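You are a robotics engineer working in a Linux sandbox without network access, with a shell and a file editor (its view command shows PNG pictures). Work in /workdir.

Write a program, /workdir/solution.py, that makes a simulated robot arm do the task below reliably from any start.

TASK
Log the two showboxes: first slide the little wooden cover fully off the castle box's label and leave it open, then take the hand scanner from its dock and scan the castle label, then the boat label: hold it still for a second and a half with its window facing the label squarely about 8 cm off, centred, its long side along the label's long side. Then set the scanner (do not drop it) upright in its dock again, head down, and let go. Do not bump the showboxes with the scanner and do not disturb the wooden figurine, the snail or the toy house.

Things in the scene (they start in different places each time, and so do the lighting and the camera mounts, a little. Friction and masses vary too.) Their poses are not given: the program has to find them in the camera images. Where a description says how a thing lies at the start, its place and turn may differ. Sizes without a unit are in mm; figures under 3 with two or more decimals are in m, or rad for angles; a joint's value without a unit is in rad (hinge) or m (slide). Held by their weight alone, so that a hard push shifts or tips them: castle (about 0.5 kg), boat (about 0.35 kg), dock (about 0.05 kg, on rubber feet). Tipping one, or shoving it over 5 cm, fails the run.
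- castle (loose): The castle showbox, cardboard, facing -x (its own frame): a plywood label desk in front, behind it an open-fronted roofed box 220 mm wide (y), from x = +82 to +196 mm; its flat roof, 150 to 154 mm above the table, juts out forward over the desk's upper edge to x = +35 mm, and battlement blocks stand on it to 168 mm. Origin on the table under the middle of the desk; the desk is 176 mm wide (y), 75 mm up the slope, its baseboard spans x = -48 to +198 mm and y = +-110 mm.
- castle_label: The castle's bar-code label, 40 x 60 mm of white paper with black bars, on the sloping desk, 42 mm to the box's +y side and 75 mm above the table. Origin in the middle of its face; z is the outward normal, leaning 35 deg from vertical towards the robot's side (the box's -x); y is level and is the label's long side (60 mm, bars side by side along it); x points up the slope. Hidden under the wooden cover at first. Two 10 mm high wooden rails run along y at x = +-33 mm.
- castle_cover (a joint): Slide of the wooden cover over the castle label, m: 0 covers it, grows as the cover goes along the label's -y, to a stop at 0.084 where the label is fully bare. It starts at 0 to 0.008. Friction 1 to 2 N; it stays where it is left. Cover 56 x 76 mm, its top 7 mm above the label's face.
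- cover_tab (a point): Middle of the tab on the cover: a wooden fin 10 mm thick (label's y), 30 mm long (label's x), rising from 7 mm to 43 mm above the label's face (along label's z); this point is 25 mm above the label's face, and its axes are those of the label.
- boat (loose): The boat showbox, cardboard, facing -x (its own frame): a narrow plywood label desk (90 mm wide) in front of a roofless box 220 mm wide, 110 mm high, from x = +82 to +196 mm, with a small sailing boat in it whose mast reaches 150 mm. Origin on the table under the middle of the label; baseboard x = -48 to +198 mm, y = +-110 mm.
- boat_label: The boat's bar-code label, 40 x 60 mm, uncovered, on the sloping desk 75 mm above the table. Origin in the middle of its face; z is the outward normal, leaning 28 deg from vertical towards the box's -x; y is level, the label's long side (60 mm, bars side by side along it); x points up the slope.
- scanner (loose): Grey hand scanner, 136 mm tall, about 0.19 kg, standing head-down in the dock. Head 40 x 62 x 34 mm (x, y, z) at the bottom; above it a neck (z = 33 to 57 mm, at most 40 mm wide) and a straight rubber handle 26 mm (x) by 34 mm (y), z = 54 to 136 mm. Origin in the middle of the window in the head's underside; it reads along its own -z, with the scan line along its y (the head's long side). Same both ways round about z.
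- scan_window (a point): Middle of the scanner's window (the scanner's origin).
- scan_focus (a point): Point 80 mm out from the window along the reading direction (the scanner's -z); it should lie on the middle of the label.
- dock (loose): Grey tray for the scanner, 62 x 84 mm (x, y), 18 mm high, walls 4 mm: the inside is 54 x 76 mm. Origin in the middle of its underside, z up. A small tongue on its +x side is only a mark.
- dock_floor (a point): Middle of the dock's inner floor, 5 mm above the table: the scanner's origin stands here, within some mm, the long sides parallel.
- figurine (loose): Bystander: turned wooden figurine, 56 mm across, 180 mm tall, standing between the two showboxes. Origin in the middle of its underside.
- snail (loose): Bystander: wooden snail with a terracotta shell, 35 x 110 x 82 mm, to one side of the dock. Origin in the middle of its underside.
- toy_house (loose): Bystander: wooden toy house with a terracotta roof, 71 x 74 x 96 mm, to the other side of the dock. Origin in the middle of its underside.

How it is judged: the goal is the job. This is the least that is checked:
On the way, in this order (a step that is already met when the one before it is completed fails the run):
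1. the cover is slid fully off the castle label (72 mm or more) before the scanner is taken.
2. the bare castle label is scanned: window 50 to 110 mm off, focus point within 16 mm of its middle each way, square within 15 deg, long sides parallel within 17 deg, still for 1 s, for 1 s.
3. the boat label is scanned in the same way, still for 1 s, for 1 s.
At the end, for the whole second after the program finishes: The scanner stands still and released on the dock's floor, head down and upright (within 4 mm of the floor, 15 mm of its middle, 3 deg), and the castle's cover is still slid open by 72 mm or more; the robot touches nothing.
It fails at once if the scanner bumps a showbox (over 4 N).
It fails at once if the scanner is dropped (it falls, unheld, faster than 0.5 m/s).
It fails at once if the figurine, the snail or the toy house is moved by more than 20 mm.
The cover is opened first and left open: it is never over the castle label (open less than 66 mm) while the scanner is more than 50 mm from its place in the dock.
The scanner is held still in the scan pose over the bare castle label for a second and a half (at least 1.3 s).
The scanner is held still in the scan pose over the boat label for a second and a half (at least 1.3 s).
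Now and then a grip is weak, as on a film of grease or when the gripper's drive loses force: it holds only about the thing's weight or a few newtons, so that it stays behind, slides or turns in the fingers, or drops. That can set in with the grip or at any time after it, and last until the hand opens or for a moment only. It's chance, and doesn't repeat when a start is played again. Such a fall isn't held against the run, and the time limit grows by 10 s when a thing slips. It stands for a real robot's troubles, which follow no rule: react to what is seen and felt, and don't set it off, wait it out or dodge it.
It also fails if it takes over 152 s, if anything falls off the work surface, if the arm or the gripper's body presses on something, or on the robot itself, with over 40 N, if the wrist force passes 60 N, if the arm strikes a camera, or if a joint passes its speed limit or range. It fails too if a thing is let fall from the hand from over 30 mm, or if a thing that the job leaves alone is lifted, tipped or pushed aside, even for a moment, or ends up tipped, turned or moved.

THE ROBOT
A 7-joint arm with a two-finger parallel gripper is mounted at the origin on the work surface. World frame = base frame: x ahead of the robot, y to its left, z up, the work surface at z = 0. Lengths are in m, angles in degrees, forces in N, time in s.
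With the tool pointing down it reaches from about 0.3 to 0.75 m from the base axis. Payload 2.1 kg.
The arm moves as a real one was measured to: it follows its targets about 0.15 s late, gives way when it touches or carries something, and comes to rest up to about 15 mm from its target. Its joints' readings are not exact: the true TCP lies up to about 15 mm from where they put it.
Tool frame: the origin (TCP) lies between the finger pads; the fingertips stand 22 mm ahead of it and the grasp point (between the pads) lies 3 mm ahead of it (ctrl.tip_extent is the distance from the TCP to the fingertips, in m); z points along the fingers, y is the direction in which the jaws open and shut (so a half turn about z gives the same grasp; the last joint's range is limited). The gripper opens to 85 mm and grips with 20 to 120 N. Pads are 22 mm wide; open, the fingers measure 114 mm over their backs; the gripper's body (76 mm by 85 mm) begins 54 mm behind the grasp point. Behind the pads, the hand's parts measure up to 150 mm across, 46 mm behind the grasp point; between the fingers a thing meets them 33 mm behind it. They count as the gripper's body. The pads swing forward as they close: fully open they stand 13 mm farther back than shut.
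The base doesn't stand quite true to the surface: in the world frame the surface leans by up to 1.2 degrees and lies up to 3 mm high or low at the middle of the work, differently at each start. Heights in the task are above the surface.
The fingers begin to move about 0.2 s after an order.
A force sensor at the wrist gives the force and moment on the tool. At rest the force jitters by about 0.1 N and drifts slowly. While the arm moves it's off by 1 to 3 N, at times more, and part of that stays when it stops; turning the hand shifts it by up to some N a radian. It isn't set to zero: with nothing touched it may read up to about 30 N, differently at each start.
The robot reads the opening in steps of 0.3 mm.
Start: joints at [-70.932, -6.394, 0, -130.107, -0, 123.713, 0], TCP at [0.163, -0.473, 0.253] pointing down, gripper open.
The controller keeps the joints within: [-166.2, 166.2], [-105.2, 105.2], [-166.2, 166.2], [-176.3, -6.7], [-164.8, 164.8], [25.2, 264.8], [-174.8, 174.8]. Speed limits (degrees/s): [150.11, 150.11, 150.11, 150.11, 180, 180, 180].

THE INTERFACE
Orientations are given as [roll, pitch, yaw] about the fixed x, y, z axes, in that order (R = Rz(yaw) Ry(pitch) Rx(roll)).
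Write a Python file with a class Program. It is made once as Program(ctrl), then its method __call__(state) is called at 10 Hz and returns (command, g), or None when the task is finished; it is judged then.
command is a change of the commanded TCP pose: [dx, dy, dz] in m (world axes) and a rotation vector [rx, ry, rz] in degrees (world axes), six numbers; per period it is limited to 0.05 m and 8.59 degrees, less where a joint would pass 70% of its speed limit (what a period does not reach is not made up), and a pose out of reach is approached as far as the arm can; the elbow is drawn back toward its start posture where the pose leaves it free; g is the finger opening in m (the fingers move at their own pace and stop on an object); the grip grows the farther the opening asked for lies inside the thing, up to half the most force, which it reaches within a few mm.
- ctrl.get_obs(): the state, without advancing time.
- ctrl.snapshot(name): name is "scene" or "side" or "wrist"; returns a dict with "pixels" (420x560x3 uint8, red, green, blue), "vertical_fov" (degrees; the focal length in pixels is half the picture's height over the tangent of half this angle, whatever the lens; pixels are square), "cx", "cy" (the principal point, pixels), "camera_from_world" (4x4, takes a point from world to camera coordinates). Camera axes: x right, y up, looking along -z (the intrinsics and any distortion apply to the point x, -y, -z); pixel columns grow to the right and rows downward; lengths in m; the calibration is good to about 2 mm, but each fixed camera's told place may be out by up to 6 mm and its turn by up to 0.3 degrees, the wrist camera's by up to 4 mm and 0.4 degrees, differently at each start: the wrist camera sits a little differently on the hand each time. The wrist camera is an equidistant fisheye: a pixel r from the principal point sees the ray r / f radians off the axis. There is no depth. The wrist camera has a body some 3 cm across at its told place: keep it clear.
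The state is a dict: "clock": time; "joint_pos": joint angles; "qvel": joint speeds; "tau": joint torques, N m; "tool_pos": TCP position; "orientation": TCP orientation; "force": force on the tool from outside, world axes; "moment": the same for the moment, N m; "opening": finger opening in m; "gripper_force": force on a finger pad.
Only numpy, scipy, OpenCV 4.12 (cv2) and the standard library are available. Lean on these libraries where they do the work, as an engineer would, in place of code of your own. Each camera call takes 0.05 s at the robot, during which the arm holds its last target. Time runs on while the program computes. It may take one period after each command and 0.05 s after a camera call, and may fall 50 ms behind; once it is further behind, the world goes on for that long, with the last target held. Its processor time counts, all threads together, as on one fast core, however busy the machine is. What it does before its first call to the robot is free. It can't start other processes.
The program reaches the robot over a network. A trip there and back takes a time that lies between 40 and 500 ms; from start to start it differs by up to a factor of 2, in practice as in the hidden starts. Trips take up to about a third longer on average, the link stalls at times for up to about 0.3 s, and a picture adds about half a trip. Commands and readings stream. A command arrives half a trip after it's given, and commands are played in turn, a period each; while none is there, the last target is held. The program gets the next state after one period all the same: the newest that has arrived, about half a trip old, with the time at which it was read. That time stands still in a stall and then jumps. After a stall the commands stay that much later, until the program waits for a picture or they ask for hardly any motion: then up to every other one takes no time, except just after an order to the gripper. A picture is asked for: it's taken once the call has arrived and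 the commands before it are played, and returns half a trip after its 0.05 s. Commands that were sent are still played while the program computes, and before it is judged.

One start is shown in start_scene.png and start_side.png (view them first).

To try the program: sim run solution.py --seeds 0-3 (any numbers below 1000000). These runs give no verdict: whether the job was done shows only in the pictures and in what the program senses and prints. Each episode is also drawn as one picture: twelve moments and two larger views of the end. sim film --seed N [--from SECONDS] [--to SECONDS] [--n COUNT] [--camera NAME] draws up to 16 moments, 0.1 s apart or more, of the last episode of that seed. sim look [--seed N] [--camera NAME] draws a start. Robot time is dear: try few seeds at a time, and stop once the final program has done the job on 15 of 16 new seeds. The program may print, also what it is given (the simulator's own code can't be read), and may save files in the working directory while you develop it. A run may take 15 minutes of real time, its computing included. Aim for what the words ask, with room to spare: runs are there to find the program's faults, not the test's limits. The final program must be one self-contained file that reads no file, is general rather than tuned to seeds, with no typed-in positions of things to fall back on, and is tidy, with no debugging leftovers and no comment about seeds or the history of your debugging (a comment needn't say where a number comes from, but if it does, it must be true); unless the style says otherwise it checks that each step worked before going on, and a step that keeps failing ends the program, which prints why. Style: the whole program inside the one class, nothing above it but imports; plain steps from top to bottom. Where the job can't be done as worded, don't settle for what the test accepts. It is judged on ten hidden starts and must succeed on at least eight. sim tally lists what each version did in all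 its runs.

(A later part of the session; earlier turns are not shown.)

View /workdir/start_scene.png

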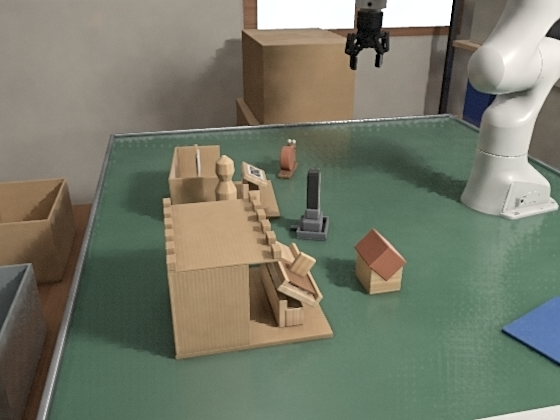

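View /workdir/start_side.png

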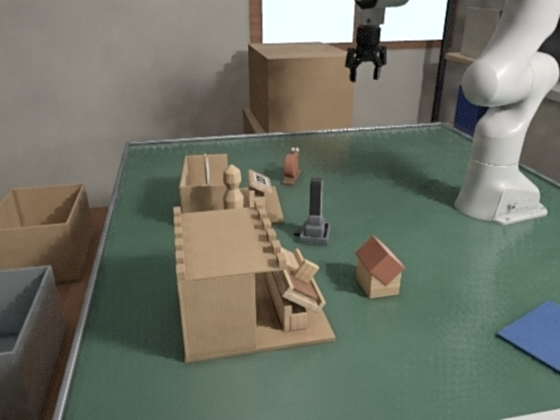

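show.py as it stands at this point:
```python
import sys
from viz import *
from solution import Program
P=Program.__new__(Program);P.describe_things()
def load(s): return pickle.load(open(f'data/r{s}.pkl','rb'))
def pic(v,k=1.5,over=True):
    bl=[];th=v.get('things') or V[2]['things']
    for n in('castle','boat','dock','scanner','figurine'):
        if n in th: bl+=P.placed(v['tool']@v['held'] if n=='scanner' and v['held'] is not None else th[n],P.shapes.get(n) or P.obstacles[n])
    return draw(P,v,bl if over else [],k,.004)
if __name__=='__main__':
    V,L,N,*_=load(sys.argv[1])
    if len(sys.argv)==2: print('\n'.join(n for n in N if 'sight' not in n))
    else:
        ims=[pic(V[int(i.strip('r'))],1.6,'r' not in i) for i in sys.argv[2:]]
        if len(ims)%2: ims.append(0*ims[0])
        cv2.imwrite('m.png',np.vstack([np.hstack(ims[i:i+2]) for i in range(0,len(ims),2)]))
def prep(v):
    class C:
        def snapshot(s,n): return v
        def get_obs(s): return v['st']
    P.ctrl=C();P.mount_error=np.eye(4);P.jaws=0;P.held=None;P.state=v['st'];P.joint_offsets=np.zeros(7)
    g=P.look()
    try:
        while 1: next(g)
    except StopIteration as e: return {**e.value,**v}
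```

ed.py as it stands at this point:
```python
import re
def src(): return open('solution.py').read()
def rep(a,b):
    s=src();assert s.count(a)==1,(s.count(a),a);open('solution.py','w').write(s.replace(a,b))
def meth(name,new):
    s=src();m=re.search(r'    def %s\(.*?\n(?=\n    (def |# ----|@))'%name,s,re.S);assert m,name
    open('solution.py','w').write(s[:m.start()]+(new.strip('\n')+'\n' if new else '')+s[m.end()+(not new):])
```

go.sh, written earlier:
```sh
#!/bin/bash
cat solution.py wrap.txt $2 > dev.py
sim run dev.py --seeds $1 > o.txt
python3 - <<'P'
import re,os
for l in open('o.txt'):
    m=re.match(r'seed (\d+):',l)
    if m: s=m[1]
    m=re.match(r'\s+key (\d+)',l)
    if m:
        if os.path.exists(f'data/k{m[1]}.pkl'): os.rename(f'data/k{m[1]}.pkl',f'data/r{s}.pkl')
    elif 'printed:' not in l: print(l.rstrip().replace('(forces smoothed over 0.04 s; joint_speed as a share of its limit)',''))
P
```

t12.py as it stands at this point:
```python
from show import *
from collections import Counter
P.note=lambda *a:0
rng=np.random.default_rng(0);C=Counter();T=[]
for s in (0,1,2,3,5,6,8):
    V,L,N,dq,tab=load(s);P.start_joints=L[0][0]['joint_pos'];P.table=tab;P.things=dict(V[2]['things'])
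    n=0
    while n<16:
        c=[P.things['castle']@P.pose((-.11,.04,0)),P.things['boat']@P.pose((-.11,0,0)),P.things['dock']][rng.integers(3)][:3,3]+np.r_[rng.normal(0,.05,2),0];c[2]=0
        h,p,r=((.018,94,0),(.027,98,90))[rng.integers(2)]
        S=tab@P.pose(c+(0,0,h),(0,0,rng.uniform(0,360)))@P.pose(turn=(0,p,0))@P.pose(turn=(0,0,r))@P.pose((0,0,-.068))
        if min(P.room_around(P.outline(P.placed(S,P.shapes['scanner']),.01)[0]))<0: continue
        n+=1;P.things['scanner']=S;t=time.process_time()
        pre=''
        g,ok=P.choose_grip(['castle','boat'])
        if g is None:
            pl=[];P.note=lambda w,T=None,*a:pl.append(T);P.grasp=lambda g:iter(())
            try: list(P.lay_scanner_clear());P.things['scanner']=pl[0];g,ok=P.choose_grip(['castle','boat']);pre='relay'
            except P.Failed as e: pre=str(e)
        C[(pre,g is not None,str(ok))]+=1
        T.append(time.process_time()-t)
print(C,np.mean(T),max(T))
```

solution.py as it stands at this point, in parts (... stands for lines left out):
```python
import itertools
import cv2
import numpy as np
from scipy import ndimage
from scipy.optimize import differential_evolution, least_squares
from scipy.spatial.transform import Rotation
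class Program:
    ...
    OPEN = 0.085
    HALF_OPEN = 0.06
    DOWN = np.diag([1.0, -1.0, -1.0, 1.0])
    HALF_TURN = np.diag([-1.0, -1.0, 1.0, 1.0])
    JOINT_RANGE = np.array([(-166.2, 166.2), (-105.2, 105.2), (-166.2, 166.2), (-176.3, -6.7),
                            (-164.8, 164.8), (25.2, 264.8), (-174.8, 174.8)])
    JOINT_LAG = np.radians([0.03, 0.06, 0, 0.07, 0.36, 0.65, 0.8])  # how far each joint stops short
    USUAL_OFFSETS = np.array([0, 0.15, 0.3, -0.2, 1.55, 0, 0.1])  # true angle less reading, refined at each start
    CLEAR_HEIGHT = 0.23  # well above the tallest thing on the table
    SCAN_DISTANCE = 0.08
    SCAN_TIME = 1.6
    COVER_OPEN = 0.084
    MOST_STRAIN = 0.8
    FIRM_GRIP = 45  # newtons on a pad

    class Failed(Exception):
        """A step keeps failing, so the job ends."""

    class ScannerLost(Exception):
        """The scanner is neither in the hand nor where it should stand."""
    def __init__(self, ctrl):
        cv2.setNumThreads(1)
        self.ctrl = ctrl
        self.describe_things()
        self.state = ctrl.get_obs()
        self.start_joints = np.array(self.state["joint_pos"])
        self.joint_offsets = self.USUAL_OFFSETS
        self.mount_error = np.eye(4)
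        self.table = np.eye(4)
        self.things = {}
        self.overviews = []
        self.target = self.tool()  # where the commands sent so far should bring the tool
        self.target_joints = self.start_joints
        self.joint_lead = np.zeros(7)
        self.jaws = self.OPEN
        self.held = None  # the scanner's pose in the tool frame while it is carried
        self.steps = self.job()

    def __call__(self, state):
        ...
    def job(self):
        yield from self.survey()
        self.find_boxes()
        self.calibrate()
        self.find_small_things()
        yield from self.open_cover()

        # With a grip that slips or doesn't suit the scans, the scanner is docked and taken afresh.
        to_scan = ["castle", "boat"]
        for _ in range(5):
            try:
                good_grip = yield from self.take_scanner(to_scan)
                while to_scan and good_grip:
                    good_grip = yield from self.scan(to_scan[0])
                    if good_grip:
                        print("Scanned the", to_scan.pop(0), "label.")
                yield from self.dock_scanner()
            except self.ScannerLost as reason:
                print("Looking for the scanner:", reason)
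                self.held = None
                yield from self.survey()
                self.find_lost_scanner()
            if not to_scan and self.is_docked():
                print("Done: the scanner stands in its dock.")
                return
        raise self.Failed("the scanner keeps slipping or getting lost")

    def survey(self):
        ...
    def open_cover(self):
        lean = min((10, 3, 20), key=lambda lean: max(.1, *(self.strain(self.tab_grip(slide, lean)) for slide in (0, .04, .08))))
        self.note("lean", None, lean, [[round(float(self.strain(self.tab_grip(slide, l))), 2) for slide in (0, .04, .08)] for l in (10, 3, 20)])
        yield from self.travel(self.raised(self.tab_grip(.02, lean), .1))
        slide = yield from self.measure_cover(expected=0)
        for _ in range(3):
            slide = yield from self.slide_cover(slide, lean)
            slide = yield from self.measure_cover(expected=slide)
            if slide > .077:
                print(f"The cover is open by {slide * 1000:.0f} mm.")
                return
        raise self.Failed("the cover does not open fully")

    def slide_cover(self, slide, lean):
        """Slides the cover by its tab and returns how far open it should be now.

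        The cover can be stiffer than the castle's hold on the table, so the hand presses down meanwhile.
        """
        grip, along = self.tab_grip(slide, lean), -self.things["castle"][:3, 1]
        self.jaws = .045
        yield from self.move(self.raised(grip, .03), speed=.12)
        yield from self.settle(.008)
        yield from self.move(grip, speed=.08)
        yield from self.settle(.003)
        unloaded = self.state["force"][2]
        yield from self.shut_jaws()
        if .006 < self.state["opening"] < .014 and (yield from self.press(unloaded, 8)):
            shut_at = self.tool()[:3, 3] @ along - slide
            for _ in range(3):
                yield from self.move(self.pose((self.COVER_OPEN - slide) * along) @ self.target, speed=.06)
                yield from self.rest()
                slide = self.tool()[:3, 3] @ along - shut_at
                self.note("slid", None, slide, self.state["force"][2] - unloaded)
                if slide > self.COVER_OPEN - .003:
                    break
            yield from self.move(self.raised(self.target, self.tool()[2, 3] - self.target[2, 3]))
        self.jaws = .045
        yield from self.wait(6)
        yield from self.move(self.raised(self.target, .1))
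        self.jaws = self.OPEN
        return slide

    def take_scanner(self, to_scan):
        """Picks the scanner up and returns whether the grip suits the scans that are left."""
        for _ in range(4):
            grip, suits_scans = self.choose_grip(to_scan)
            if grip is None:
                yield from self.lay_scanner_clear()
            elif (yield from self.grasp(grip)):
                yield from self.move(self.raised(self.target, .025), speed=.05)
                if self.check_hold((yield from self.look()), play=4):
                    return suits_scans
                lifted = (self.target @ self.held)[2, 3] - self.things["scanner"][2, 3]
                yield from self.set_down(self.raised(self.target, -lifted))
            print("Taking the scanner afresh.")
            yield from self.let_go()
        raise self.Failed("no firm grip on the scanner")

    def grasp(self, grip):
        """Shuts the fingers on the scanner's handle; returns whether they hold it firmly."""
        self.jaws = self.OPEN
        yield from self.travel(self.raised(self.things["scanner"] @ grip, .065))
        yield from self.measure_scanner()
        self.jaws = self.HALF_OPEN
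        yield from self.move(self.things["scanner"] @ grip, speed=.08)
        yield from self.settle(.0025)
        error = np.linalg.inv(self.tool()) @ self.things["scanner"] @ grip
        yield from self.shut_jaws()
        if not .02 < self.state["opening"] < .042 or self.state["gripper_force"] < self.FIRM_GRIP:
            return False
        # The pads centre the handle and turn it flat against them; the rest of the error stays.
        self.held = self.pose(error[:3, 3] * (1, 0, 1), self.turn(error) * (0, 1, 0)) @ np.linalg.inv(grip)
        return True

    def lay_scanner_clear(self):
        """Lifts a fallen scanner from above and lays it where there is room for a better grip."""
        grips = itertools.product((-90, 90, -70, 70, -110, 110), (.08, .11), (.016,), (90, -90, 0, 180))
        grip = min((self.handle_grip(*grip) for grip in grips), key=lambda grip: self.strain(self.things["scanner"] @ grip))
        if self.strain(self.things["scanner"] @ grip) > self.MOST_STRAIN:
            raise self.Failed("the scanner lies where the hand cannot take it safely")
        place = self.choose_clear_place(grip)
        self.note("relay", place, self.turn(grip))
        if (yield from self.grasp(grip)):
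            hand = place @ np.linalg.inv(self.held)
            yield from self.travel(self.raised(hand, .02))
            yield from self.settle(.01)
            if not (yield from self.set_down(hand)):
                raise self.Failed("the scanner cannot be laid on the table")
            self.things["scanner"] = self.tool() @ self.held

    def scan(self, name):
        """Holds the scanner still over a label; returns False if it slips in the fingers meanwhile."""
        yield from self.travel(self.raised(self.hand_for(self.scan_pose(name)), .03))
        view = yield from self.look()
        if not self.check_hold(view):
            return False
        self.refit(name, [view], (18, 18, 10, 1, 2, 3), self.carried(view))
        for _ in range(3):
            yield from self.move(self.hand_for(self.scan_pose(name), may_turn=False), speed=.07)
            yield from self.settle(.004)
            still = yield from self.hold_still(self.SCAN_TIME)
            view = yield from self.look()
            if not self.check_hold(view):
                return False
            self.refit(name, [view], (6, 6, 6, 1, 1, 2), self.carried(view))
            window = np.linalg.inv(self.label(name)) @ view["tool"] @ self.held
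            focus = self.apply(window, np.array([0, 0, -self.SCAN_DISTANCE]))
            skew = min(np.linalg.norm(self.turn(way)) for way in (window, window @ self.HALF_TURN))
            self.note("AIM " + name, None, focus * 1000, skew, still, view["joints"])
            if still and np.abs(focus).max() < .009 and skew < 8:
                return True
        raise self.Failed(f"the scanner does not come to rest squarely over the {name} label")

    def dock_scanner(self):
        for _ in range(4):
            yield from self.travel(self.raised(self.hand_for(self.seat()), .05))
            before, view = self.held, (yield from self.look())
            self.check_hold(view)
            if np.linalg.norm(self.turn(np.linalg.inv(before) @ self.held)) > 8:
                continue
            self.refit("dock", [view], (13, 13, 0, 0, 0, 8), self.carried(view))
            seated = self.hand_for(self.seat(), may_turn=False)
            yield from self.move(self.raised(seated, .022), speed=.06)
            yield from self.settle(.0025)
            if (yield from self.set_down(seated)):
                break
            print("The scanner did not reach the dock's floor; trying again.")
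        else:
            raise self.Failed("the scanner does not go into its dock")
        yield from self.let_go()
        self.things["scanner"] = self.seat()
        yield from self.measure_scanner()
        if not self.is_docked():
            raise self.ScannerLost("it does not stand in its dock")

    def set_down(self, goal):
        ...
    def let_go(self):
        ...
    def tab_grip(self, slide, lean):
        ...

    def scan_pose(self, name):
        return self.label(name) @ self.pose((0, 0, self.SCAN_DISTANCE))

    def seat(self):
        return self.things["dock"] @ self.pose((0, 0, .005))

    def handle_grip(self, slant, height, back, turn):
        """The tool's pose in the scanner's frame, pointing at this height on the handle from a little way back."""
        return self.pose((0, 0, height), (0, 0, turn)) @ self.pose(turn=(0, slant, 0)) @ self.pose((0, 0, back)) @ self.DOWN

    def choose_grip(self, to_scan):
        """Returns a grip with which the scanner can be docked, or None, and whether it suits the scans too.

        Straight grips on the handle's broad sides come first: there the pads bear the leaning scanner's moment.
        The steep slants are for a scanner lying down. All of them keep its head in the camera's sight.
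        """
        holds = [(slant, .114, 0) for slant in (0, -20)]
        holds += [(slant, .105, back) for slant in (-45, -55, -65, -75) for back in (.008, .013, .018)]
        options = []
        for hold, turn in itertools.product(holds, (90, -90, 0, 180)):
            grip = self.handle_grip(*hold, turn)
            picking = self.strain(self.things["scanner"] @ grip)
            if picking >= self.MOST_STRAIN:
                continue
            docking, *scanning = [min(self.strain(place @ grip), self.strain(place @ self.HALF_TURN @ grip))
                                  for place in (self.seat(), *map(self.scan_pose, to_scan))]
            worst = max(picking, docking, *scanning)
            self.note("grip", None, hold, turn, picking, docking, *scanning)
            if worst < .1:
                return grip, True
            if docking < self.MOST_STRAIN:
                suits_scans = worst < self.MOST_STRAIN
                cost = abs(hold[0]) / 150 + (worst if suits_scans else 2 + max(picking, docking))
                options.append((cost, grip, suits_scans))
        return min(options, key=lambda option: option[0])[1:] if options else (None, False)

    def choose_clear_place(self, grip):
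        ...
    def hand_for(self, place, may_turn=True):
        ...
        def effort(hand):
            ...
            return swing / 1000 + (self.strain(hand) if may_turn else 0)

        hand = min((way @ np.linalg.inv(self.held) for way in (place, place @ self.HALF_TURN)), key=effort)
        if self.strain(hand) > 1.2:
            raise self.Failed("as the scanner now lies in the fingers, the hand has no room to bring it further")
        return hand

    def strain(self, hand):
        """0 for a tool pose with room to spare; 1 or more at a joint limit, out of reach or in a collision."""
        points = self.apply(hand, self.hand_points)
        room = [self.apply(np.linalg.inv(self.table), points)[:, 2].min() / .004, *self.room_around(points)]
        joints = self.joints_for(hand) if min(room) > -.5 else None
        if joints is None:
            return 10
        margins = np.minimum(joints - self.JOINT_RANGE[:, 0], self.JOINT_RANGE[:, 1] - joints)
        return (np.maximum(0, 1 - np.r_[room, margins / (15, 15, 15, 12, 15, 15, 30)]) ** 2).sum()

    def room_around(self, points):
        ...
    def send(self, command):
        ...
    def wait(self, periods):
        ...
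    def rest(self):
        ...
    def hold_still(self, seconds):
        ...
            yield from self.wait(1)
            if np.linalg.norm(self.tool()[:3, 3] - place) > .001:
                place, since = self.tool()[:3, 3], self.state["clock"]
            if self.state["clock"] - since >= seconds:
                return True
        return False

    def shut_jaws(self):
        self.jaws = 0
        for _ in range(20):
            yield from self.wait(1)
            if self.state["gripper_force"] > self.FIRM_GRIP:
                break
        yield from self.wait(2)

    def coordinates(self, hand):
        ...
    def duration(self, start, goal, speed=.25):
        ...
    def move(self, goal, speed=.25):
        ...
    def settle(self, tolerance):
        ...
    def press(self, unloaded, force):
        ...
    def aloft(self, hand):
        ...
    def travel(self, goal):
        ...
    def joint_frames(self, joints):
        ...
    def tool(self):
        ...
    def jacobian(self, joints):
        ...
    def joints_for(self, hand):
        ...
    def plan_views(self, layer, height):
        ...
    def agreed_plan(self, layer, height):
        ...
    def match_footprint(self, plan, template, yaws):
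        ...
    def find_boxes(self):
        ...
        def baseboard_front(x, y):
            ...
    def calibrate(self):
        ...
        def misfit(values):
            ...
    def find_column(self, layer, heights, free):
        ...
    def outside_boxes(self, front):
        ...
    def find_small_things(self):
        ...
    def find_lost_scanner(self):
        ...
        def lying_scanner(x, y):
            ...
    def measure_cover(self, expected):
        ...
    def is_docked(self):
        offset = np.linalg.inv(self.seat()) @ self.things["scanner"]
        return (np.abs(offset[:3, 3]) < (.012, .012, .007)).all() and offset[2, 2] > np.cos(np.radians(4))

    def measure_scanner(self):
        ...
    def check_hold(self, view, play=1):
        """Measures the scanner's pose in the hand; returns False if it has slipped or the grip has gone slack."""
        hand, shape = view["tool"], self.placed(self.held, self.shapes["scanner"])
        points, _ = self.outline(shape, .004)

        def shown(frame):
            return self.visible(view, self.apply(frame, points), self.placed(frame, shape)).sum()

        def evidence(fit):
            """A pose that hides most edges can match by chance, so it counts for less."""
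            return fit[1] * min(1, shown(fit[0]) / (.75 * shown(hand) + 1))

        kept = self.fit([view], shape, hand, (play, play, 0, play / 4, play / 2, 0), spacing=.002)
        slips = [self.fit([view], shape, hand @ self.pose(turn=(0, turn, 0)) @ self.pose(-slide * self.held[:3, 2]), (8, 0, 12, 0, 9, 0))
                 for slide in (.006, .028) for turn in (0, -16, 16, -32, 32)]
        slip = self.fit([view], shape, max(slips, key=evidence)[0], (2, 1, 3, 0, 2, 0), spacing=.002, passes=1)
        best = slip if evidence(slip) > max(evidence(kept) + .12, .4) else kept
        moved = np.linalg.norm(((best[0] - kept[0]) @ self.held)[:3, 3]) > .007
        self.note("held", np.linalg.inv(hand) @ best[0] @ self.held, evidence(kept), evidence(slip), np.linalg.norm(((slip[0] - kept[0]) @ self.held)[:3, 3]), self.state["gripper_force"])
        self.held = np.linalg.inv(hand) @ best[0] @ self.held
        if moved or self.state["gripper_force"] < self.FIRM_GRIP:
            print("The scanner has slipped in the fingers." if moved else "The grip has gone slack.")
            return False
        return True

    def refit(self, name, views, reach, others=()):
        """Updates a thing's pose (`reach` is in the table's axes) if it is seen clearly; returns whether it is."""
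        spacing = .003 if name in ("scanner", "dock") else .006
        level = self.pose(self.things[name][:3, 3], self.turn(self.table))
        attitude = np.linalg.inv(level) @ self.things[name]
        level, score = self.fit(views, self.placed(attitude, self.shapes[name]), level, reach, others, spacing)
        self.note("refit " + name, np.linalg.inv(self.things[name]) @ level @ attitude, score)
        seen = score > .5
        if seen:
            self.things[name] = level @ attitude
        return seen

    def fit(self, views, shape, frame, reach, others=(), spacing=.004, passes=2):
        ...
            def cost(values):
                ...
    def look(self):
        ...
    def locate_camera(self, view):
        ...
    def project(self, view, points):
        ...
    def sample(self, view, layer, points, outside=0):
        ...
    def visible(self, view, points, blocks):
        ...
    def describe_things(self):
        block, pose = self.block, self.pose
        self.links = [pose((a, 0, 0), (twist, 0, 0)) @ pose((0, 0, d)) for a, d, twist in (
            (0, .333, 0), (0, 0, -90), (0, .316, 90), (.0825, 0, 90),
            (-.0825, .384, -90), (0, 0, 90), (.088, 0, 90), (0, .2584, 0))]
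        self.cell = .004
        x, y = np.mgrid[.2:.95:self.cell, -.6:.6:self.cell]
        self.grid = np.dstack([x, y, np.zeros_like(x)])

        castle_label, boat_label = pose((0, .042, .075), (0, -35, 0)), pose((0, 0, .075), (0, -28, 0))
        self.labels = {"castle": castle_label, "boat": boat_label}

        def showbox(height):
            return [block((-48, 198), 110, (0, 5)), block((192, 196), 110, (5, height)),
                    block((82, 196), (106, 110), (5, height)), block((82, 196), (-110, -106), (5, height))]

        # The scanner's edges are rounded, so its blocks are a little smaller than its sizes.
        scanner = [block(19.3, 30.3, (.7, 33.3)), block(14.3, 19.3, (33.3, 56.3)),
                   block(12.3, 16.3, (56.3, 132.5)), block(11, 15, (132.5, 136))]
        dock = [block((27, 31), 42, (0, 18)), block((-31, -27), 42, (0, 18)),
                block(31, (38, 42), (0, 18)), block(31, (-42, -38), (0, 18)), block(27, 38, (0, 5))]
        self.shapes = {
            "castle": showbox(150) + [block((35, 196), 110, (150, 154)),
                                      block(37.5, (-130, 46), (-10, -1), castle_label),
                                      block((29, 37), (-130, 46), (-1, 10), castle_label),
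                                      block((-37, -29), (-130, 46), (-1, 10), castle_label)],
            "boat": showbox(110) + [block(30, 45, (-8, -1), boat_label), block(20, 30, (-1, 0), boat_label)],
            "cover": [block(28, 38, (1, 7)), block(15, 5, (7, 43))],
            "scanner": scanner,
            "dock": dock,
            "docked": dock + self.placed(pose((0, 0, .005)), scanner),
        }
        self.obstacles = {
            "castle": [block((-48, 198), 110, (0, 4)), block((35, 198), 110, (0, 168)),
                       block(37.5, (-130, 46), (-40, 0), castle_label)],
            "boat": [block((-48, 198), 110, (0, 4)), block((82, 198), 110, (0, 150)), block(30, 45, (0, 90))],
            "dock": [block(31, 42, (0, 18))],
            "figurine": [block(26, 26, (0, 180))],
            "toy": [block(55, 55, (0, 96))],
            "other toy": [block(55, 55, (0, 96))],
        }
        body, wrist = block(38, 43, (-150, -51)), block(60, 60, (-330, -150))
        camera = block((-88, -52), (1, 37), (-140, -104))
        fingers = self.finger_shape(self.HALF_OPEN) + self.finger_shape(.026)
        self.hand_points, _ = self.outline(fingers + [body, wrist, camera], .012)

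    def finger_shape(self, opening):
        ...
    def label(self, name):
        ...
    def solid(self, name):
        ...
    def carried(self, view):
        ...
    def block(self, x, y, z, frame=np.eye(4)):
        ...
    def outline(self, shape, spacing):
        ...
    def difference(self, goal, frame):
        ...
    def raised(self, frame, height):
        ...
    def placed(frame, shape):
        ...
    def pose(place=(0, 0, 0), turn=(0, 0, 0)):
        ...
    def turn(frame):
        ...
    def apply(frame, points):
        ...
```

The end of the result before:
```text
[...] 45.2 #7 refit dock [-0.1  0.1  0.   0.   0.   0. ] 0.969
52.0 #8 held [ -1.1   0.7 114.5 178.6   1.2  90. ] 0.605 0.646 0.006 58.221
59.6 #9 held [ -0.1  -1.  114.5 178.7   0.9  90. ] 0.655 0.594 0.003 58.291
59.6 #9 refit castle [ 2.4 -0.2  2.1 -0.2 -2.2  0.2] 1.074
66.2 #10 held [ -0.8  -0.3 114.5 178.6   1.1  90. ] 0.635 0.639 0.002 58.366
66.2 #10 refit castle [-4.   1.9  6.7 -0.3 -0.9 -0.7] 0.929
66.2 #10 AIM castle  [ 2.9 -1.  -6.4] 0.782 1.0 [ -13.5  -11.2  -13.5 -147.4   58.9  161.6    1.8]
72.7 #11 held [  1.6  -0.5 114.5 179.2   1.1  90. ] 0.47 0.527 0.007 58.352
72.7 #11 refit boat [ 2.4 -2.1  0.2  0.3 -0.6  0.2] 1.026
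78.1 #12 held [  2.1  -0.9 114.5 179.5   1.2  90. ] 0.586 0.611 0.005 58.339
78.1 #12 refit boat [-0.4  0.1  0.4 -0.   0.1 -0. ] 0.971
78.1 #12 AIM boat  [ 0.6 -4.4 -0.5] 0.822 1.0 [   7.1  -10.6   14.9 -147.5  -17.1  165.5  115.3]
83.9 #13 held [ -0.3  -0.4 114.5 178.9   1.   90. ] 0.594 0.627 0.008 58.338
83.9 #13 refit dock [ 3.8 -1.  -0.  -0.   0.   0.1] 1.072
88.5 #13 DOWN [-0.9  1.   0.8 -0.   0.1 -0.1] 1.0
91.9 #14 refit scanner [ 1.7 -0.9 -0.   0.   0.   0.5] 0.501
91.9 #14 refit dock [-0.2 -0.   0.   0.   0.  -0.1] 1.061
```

```bash
cd /workdir; python3 show.py 9 9 10 14r 14; cat > gf.py <<'E'
from show import *
for s in sys.argv[1:]:
    V,L,N,*_=load(s);last=(0,0);o=[]
    for st,T,g,t,c in L:
        if abs(st['gripper_force']-last[0])>6: o.append('%.1f:%.0fN/%.0fmm'%(st['clock'],st['gripper_force'],st['opening']*1000));last=(st['gripper_force'],0)
    print(s,*o)
E
python3 gf.py 4 5 7 8 9
```

View /workdir/m.png

```text
4 17.8:24N/9mm 17.9:60N/9mm 24.5:0N/17mm 35.5:59N/25mm 42.2:4N/26mm 42.4:59N/25mm 71.9:0N/32mm
5 19.9:60N/9mm 25.7:0N/15mm 37.5:60N/33mm 37.6:17N/34mm 38.2:60N/33mm 38.7:0N/43mm 45.1:60N/33mm 48.3:26N/34mm 48.8:19N/33mm 48.9:25N/33mm 49.1:0N/24mm 67.7:60N/33mm 106.4:0N/40mm
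7 18.9:59N/9mm 24.4:0N/14mm 33.9:34N/26mm 34.0:59N/25mm 49.1:0N/30mm 70.9:60N/25mm 79.5:0N/31mm 95.3:60N/25mm 124.2:0N/31mm
8 19.1:60N/9mm 26.0:0N/18mm 36.8:59N/25mm 52.4:0N/40mm 77.6:59N/25mm 87.9:0N/34mm 98.0:59N/25mm 110.2:25N/25mm 110.3:17N/26mm 110.4:59N/25mm 137.7:0N/36mm
9 20.3:60N/9mm 26.0:0N/16mm 36.6:59N/25mm 37.0:39N/25mm 37.7:0N/28mm 39.7:59N/25mm 42.1:0N/35mm 49.5:58N/25mm 89.3:0N/33mm
```

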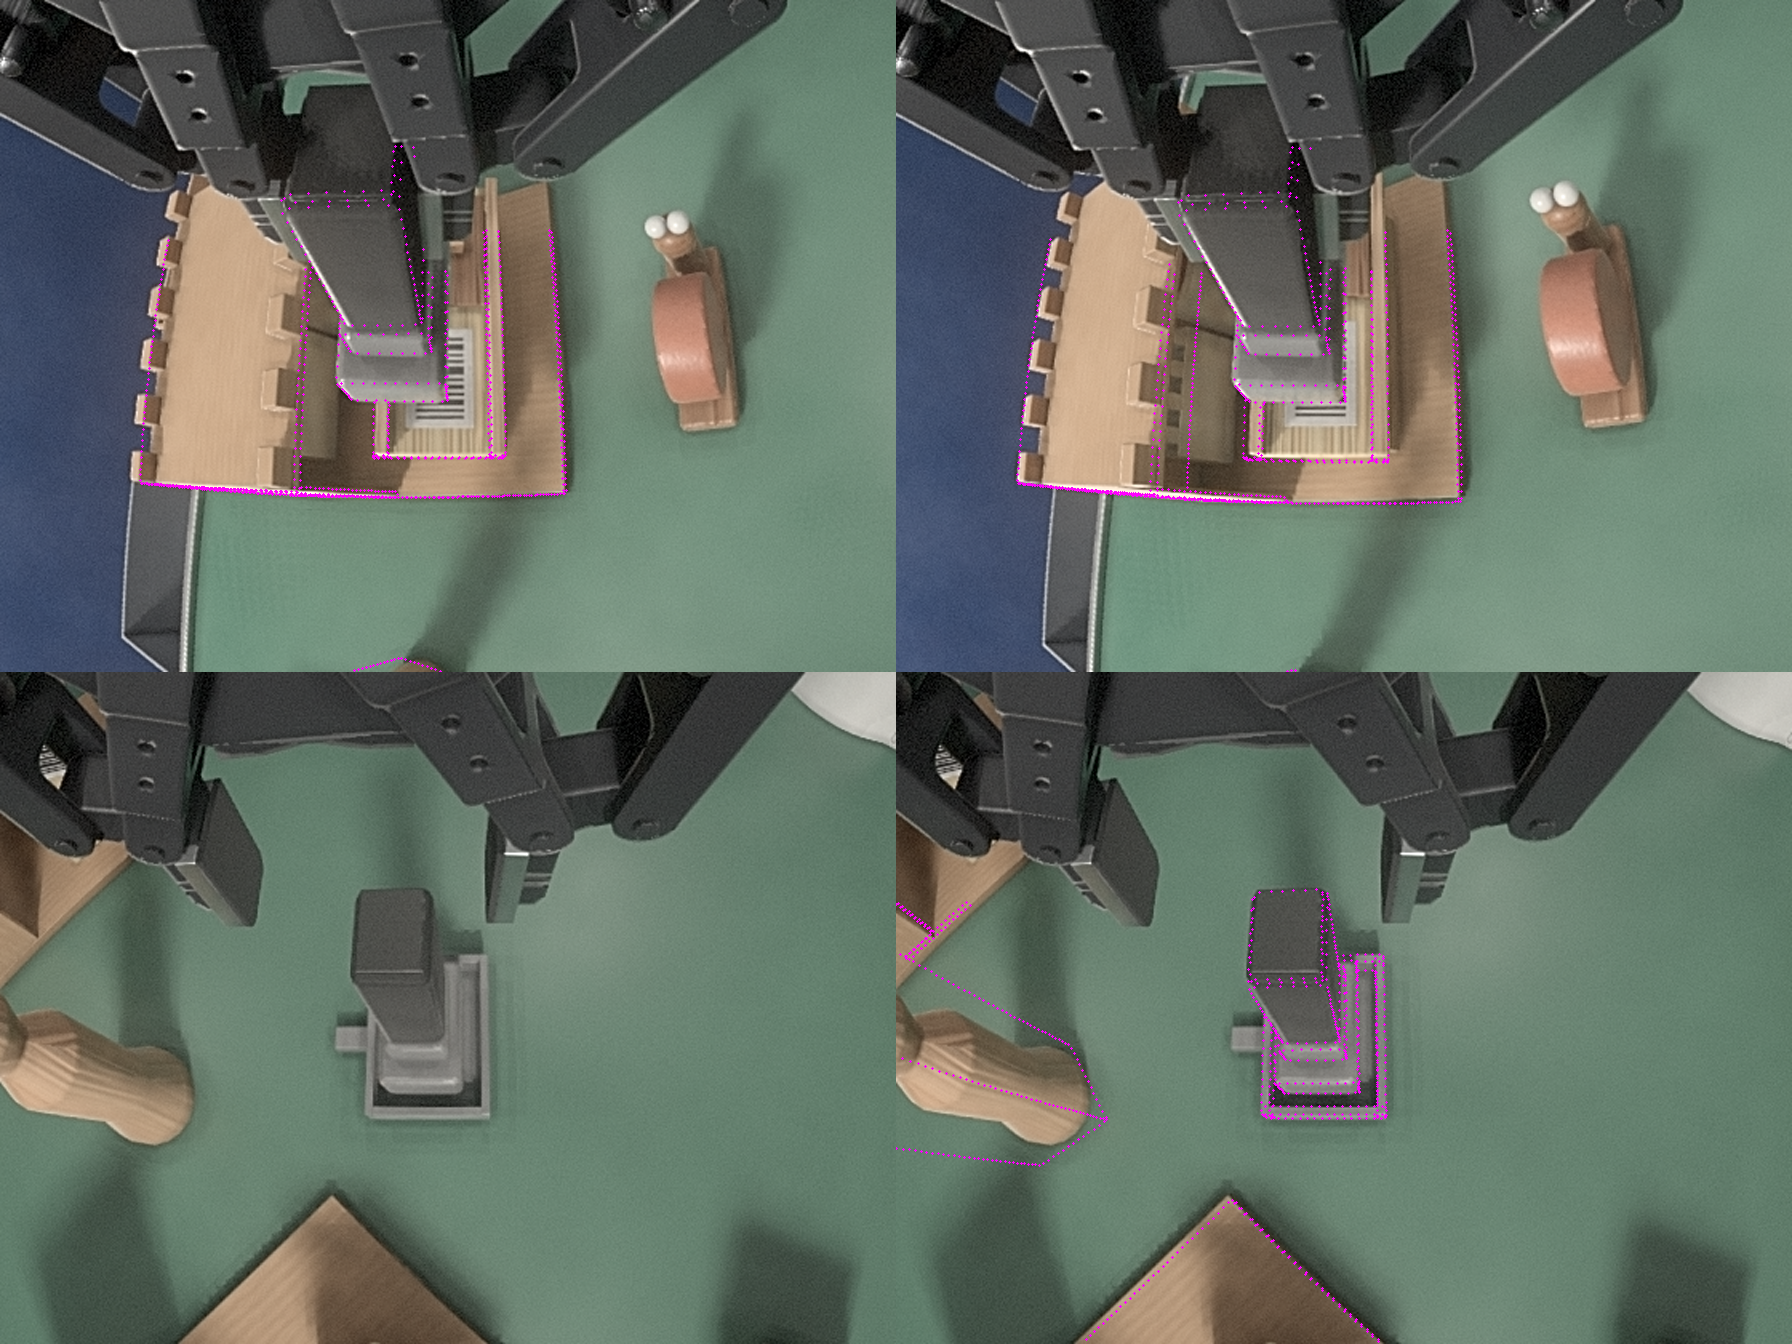

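```bash
cd /workdir; python3 - <<'E'
from ed import *
meth('slide_cover','''
    def slide_cover(self, slide, lean):
        """Slides the cover by its tab and returns how far open it should be now.

        The cover can be stiffer than the castle's hold on the table, so the hand presses down meanwhile.
        It goes in short stages, so that the castle is never dragged far if that pressure is lost.
        """
        grip, along = self.tab_grip(slide, lean), -self.things["castle"][:3, 1]
        self.jaws = .045
        yield from self.move(self.raised(grip, .03), speed=.12)
        yield from self.settle(.008)
        yield from self.move(grip, speed=.08)
        yield from self.settle(.003)
        unloaded = self.state["force"][2]
        yield from self.shut_jaws()
        if .006 < self.state["opening"] < .014:
            shut_at = self.tool()[:3, 3] @ along - slide
            for _ in range(5):
                pressing = self.state["force"][2] - unloaded > 7 or (yield from self.press(unloaded, 8))
                if not pressing or slide > self.COVER_OPEN - .003:
                    break
                yield from self.move(self.pose(min(.03, self.COVER_OPEN - slide) * along) @ self.target, speed=.06)
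                yield from self.rest()
                slide = self.tool()[:3, 3] @ along - shut_at
                self.note("slid", None, slide, self.state["force"][2] - unloaded)
            yield from self.move(self.raised(self.target, self.tool()[2, 3] - self.target[2, 3]))
        self.jaws = .045
        yield from self.wait(6)
        yield from self.move(self.raised(self.target, .1))
        self.jaws = self.OPEN
        return slide
''')
rep("if self.check_hold((yield from self.look()), play=4):","if self.check_hold((yield from self.look()), play=4) and self.grip_is_firm():")
rep('''        if moved or self.state["gripper_force"] < self.FIRM_GRIP:
            print("The scanner has slipped in the fingers." if moved else "The grip has gone slack.")
            return False
        return True
''','''        if moved:
            print("The scanner has slipped in the fingers.")
        return not moved and self.state["gripper_force"] > 0
''')
rep("returns False if it has slipped or the grip has gone slack.","returns False if it has slipped.")
rep('if self.state["gripper_force"] > self.FIRM_GRIP:','if self.grip_is_firm():')
rep('if not .02 < self.state["opening"] < .042 or self.state["gripper_force"] < self.FIRM_GRIP:','if not (.02 < self.state["opening"] < opening - .015 and self.grip_is_firm()):')
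rep("    def shut_jaws(self):","    def grip_is_firm(self):\n        return self.state[\"gripper_force\"] > self.FIRM_GRIP\n\n    def shut_jaws(self):")
rep('''    def grasp(self, grip):
        """Shuts the fingers on the scanner's handle;''','''    def grasp(self, grip, opening=HALF_OPEN):
        """Shuts the fingers on the scanner;''')
rep("        yield from self.measure_scanner()\n        self.jaws = self.HALF_OPEN","        yield from self.measure_scanner()\n        self.jaws = opening")
s=src();a=s.index("        grips = itertools.product((-90");b=s.index('            raise self.Failed("the scanner lies where')
s=s[:a]+'''        holds = (.08, self.HALF_OPEN), (.12, self.HALF_OPEN), (.018, self.HALF_OPEN), (.018, self.OPEN)
        options = [(self.handle_grip(slant, height, .016, turn), opening)
                   for (height, opening), slant, turn in itertools.product(holds, (-90, 90, -70, 70, -115, 115), self.SIDES)
                   if height > .05 or opening == self.OPEN or abs(turn) == 90]
        strains = [self.strain(self.things["scanner"] @ grip, opening) for grip, opening in options]
        grip, opening = options[np.argmin(strains)]
        if min(strains) > self.MOST_STRAIN:
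'''+s[b:]
s=s.replace("(90, -90, 0, 180)","self.SIDES").replace("handle_grip","scanner_grip")
open('solution.py','w').write(s)
rep("Lifts a fallen scanner from above and lays","Lifts a fallen scanner by its handle or head and lays")
rep("pointing at this height on the handle from","pointing at this height on its axis from")
rep("        if (yield from self.grasp(grip)):\n            hand","        if (yield from self.grasp(grip, opening)):\n            hand")
rep("    MOST_STRAIN = 0.8\n","    SIDES = (90, -90, 0, 180)  # turns of a grip about the scanner's axis, broad sides first\n    MOST_STRAIN = 0.8\n")
rep("def strain(self, hand):","def strain(self, hand, opening=HALF_OPEN):")
rep("self.apply(hand, self.hand_points)","self.apply(hand, self.hand_points[opening])")
rep('''        fingers = self.finger_shape(self.HALF_OPEN) + self.finger_shape(.026)
        self.hand_points, _ = self.outline(fingers + [body, wrist, camera], .012)
''','''        hand = [body, wrist, camera, *self.finger_shape(.026)]
        self.hand_points = {opening: self.outline(hand + self.finger_shape(opening), .012)[0]
                            for opening in (self.HALF_OPEN, self.OPEN)}
''')
rep("seen = score > .5","seen = score > (.4 if name == \"scanner\" else .5)")
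rep("(.012, .012, .007)","(.011, .011, .007)")
rep('''                    if good_grip:
                        print("Scanned the", to_scan.pop(0), "label.")
''','''                    if good_grip:
                        to_scan.pop(0)
''')
rep('''skew < 8:
''','''skew < 8:
                print(f"Scanned the {name} label from {window[2, 3] * 1000:.0f} mm, "
                      f"{np.hypot(*focus[:2]) * 1000:.0f} mm off centre and {skew:.0f} deg askew.")
''')
rep("self.refit(name, [view], (6, 6, 6, 1, 1, 2), self.carried(view))","seen = self.refit(name, [view], (6, 6, 4, .5, .5, 2), self.carried(view))")
rep("if still and np.abs(focus)","if still and seen and np.abs(focus)")
E
sed -i 's/P.grasp=lambda g:/P.grasp=lambda *g:/' t12.py; OMP_NUM_THREADS=1 python3 t12.py; python3 - <<'E'
from show import *
V,L,N,dq,tab=load('5bad');P.start_joints=L[0][0]['joint_pos'];P.table=tab;P.things=dict(V[-1]['things'])
P.note=lambda w,T,*a:print(fmt(T),a);P.grasp=lambda *g:iter([print(fmt(g[0]),g[1])]);list(P.lay_scanner_clear())
E
```

```text
Counter({('relay', True, 'True'): 48, ('', True, 'True'): 20, ('relay', True, 'False'): 17, ('the scanner lies where the hand cannot take it safely', False, 'False'): 14, ('', True, 'False'): 13}) 0.442530873892857 1.03186644
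[ 333.3 -132.8   37.5  170.3   78.1 -125.9] (array([ 96.7,   0. , 151.8]),)
[-14.5   0.   11.2   0.  -65.  180. ] 0.085
```

```bash
cd /workdir; python3 - <<'E'
from ed import *
rep("        self.held = None\n        self.jaws = self.HALF_OPEN\n","        self.held = None\n        self.jaws = self.HALF_OPEN if self.state[\"opening\"] < .045 else self.OPEN\n")
E
(echo "WHEN,LONG,GAP=27,4,.04"; cat drop.txt) > d5.txt; ./go.sh 10-11 d5.txt; for s in 10 11; do python3 show.py $s | grep -vE "press|settle|grip"|awk '$1>12'; done; python3 gf.py 10 11
```

```text
seed 10: ran (133.72 s, 8.44 s of it while the program computed)
  peaks : {'wrist_N': 13.23, 'joint_speed': 0.69}
    The cover is open by 84 mm.
    Looking for the scanner: it slipped out of the fingers
    Taking the scanner afresh.
    Scanned the castle label from 81 mm, 9 mm off centre and 2 deg askew.
    Scanned the boat label from 80 mm, 3 mm off centre and 1 deg askew.
    Done: the scanner stands in its dock.
seed 11: ran (110.5 s, 8.06 s of it while the program computed)
  peaks : {'wrist_N': 14.37, 'joint_speed': 0.47}
    The cover is open by 84 mm.
    Looking for the scanner: it slipped out of the fingers
    Scanned the castle label from 80 mm, 1 mm off centre and 0 deg askew.
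    Scanned the boat label from 79 mm, 0 mm off centre and 1 deg askew.
    Done: the scanner stands in its dock.
seed 10 drawn, picture: /workdir/pics/film_27_10.png
seed 11 drawn, picture: /workdir/pics/film_27_11.png
2 run
13.2 #3 refit castle [-2.6 -0.5  3.1 -0.7  0.1 -0.3] 0.943
13.2 #3 cover  0.007 [0.52, 0.64, 0.34, 0.25, 0.42, 0.5, 0.29, 0.11, 0.28]
20.8 #3 slid  0.033 10.831
22.5 #3 slid  0.063 10.705
24.0 #3 slid  0.084 10.177
27.0 #4 refit castle [ 2.8 -2.5 -1.6  0.1 -0.  -0.1] 1.069
27.0 #4 cover  0.084 [0.24, 0.2, 0.18, 0.35, 0.35, 0.31, 0.25, 0.39, 0.63]
32.0 #5 refit scanner [-0.6  7.9  0.   0.   0.   1.5] 0.676
32.0 #5 refit dock [-2.5  4.1 -0.   0.   0.   3.7] 0.859
38.5 #6 held [ -2.7   3.4 115.6 179.1   0.7  90. ] 0.681 0.6 0.011 58.626
48.8 #9 refit castle [ 1.5  1.1 -1.1  0.   0.  -0.2] 0.889
48.8 #9 refit boat [ 0.3  0.4 -0.6 -0.   0.   0.1] 0.891
48.8 #9 FOUND [462.4  63.3  35.5  96.7  -0.9   1.9] [0.31, 0.2, 0.19, 0.45, 0.87, 0.53, 0.66, 0.17, 0.31, 0.26, 0.2]
48.8 #9 refit dock [ 3.9 -0.9 -0.   0.   0.  -1.2] 0.83
48.8 #9 relay [438.3  11.5  33.9  96.7  -0.7 -28.1] [ 69.3 -69.3  69.3]
56.1 #10 refit scanner [-5.8 -0.3 -0.4 -1.5 -0.  -1.4] 0.956
67.3 #10 DOWN [-0.8  5.5 -1.   0.4 -0.4  0.1] 1.0
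74.7 #11 refit scanner [-2.9 -1.7 -0.9  2.8  0.8 -0. ] 0.929
83.7 #12 held [ -71.2    2.3   92.4 -136.7   -0.1  -90. ] 0.878 0.568 0.011 58.553
93.0 #13 held [ -70.8    1.1   92.6 -136.9    0.2  -90. ] 0.853 0.799 0.002 58.728
93.0 #13 refit castle [-2.3  6.1  0.5  1.1  0.4  0.3] 0.999
100.7 #14 held [ -70.5    1.3   93.4 -137.5    0.6  -90. ] 0.931 0.934 0.001 58.738
100.7 #14 refit castle [-0.9  0.   0.2  0.6  0.2  0.1] 0.897
100.7 #14 AIM castle  [8.4 3.9 1.2] 2.154 1.0 [  84.1  -44.8  -74.7 -161.8   19.1  191.2 -118.9]
107.8 #15 held [ -70.6    2.    93.3 -137.4    0.4  -90. ] 0.802 0.804 0.004 58.609
107.8 #15 refit boat [-7.6 -2.8 -2.6 -1.1  1.  -0.3] 1.009
113.4 #16 held [ -71.1    1.9   92.6 -136.9    0.5  -90. ] 0.805 0.808 0.0 58.681
113.4 #16 refit boat [ 0.3 -0.2  0.4 -0.3 -0.  -0. ] 0.941
113.4 #16 AIM boat  [ 1.6 -2.2  0. ] 0.554 1.0 [  -3.4   15.5    0.5 -123.9   93.5  217.7  -21. ]
119.9 #17 held [ -70.1    2.8   93.4 -137.5    0.6  -90. ] 0.701 0.686 0.001 58.731
119.9 #17 refit dock [-6.5 -4.1  0.  -0.   0.   0.3] 0.684
129.0 #17 DOWN [1.7 0.1 3.2 0.1 0.  0.3] 1.0
132.2 #18 refit scanner [ 3.2 -2.2 -0.   0.   0.   2.2] 0.631
132.2 #18 refit dock [ 0.2  0.6  0.   0.   0.  -0.3] 0.816
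13.8 #3 refit castle [ 0.  -1.4  1.9  0.2 -0.6  0.3] 1.076
13.8 #3 cover  0.0 [0.73, 0.44, 0.26, 0.46, 0.54, 0.28, 0.11, 0.25, 0.24]
21.9 #3 slid  0.023 11.601
23.6 #3 slid  0.053 11.891
25.3 #3 slid  0.083 12.057
28.4 #4 refit castle [ 1.5 -3.1 -0.7 -0.3  0.4 -0.3] 1.109
28.4 #4 cover  0.084 [0.35, 0.35, 0.28, 0.46, 0.48, 0.47, 0.32, 0.34, 0.67]
34.0 #5 refit scanner [-5.6  5.3  0.  -0.   0.   0.3] 0.656
34.0 #5 refit dock [-4.7  5.2  0.   0.   0.  -1.5] 0.953
40.9 #6 held [ -4.4  -1.  115.5 178.8  -0.   90. ] 0.789 0.804 0.004 58.813
52.3 #9 refit castle [ 0.   1.2  0.3  0.  -0.   0.1] 0.852
52.3 #9 refit boat [ 0.1  0.1 -0.6 -0.   0.   0. ] 1.008
52.3 #9 FOUND [ 499.4 -144.5   18.5  106.3   84.4 -121.7] [0.18, 0.27, 0.24, 0.74, 0.48, 0.74, 0.48, 0.23, 0.28, 0.18, 0.15]
52.3 #9 refit dock [ 5.5  3.4 -0.   0.   0.   0.5] 0.707
61.0 #10 refit scanner [ 2.7  4.4  4.1  0.5  0.6 -2.7] 0.816
68.2 #11 held [-73.2   0.2  88.8 179.9 -44.9   0.1] 0.753 0.824 0.002 59.268
75.4 #12 held [-73.8   0.1  88.8 179.9 -45.    0. ] 0.685 0.8 0.003 59.377
75.4 #12 refit castle [-7.3 -3.1 -1.4  0.1  0.6  0.1] 0.883
80.4 #13 held [-73.7   0.2  88.9 179.8 -44.9   0.2] 0.704 0.77 0.003 59.367
80.4 #13 refit castle [ 0.1  0.1  1.5  0.4  0.1 -0.1] 0.956
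80.4 #13 AIM castle  [-0.3 -0.9 -0.1] 0.297 1.0 [  29.8    6.     2.5 -115.8    5.4  115.4 -137.1]
88.2 #14 held [-75.1  -0.5  93.2 179.8 -46.4   0.2] 0.648 0.781 0.004 59.462
88.2 #14 refit boat [-3.  -1.2  2.4 -0.3 -0.4 -0. ] 0.91
93.5 #15 held [ -75.    -0.8   92.7 -179.8  -46.8   -0.2] 0.764 0.762 0.001 59.492
93.5 #15 refit boat [ 0.9  0.2 -0.1 -0.1 -0.1 -0.2] 0.93
93.5 #15 AIM boat  [-0.   0.2 -0.9] 0.708 1.0 [  48.8  -70.8  -99.3 -166.    -6.5  223.3  -75.2]
99.2 #16 held [ -75.6   -0.7   92.2 -179.4  -47.2   -0.5] 0.804 0.817 0.005 59.435
99.2 #16 refit dock [-1.2 -0.4  0.  -0.   0.  -0.2] 0.819
105.4 #16 DOWN [ 4.3  0.4  0.4 -0.1 -1.1  0.5] 1.0
108.8 #17 refit scanner [ 4.2 -0.  -0.   0.   0.   0.3] 0.708
108.8 #17 refit dock [ 0.3 -0.1  0.   0.   0.   0.2] 0.73
10 17.5:59N/9mm 24.9:0N/20mm 36.2:59N/25mm 40.6:0N/36mm 59.0:59N/25mm 67.9:0N/32mm 81.4:58N/25mm 129.6:0N/34mm
11 18.6:60N/9mm 26.4:0N/22mm 38.3:59N/25mm 43.0:0N/29mm 65.7:59N/33mm 106.2:0N/38mm
```

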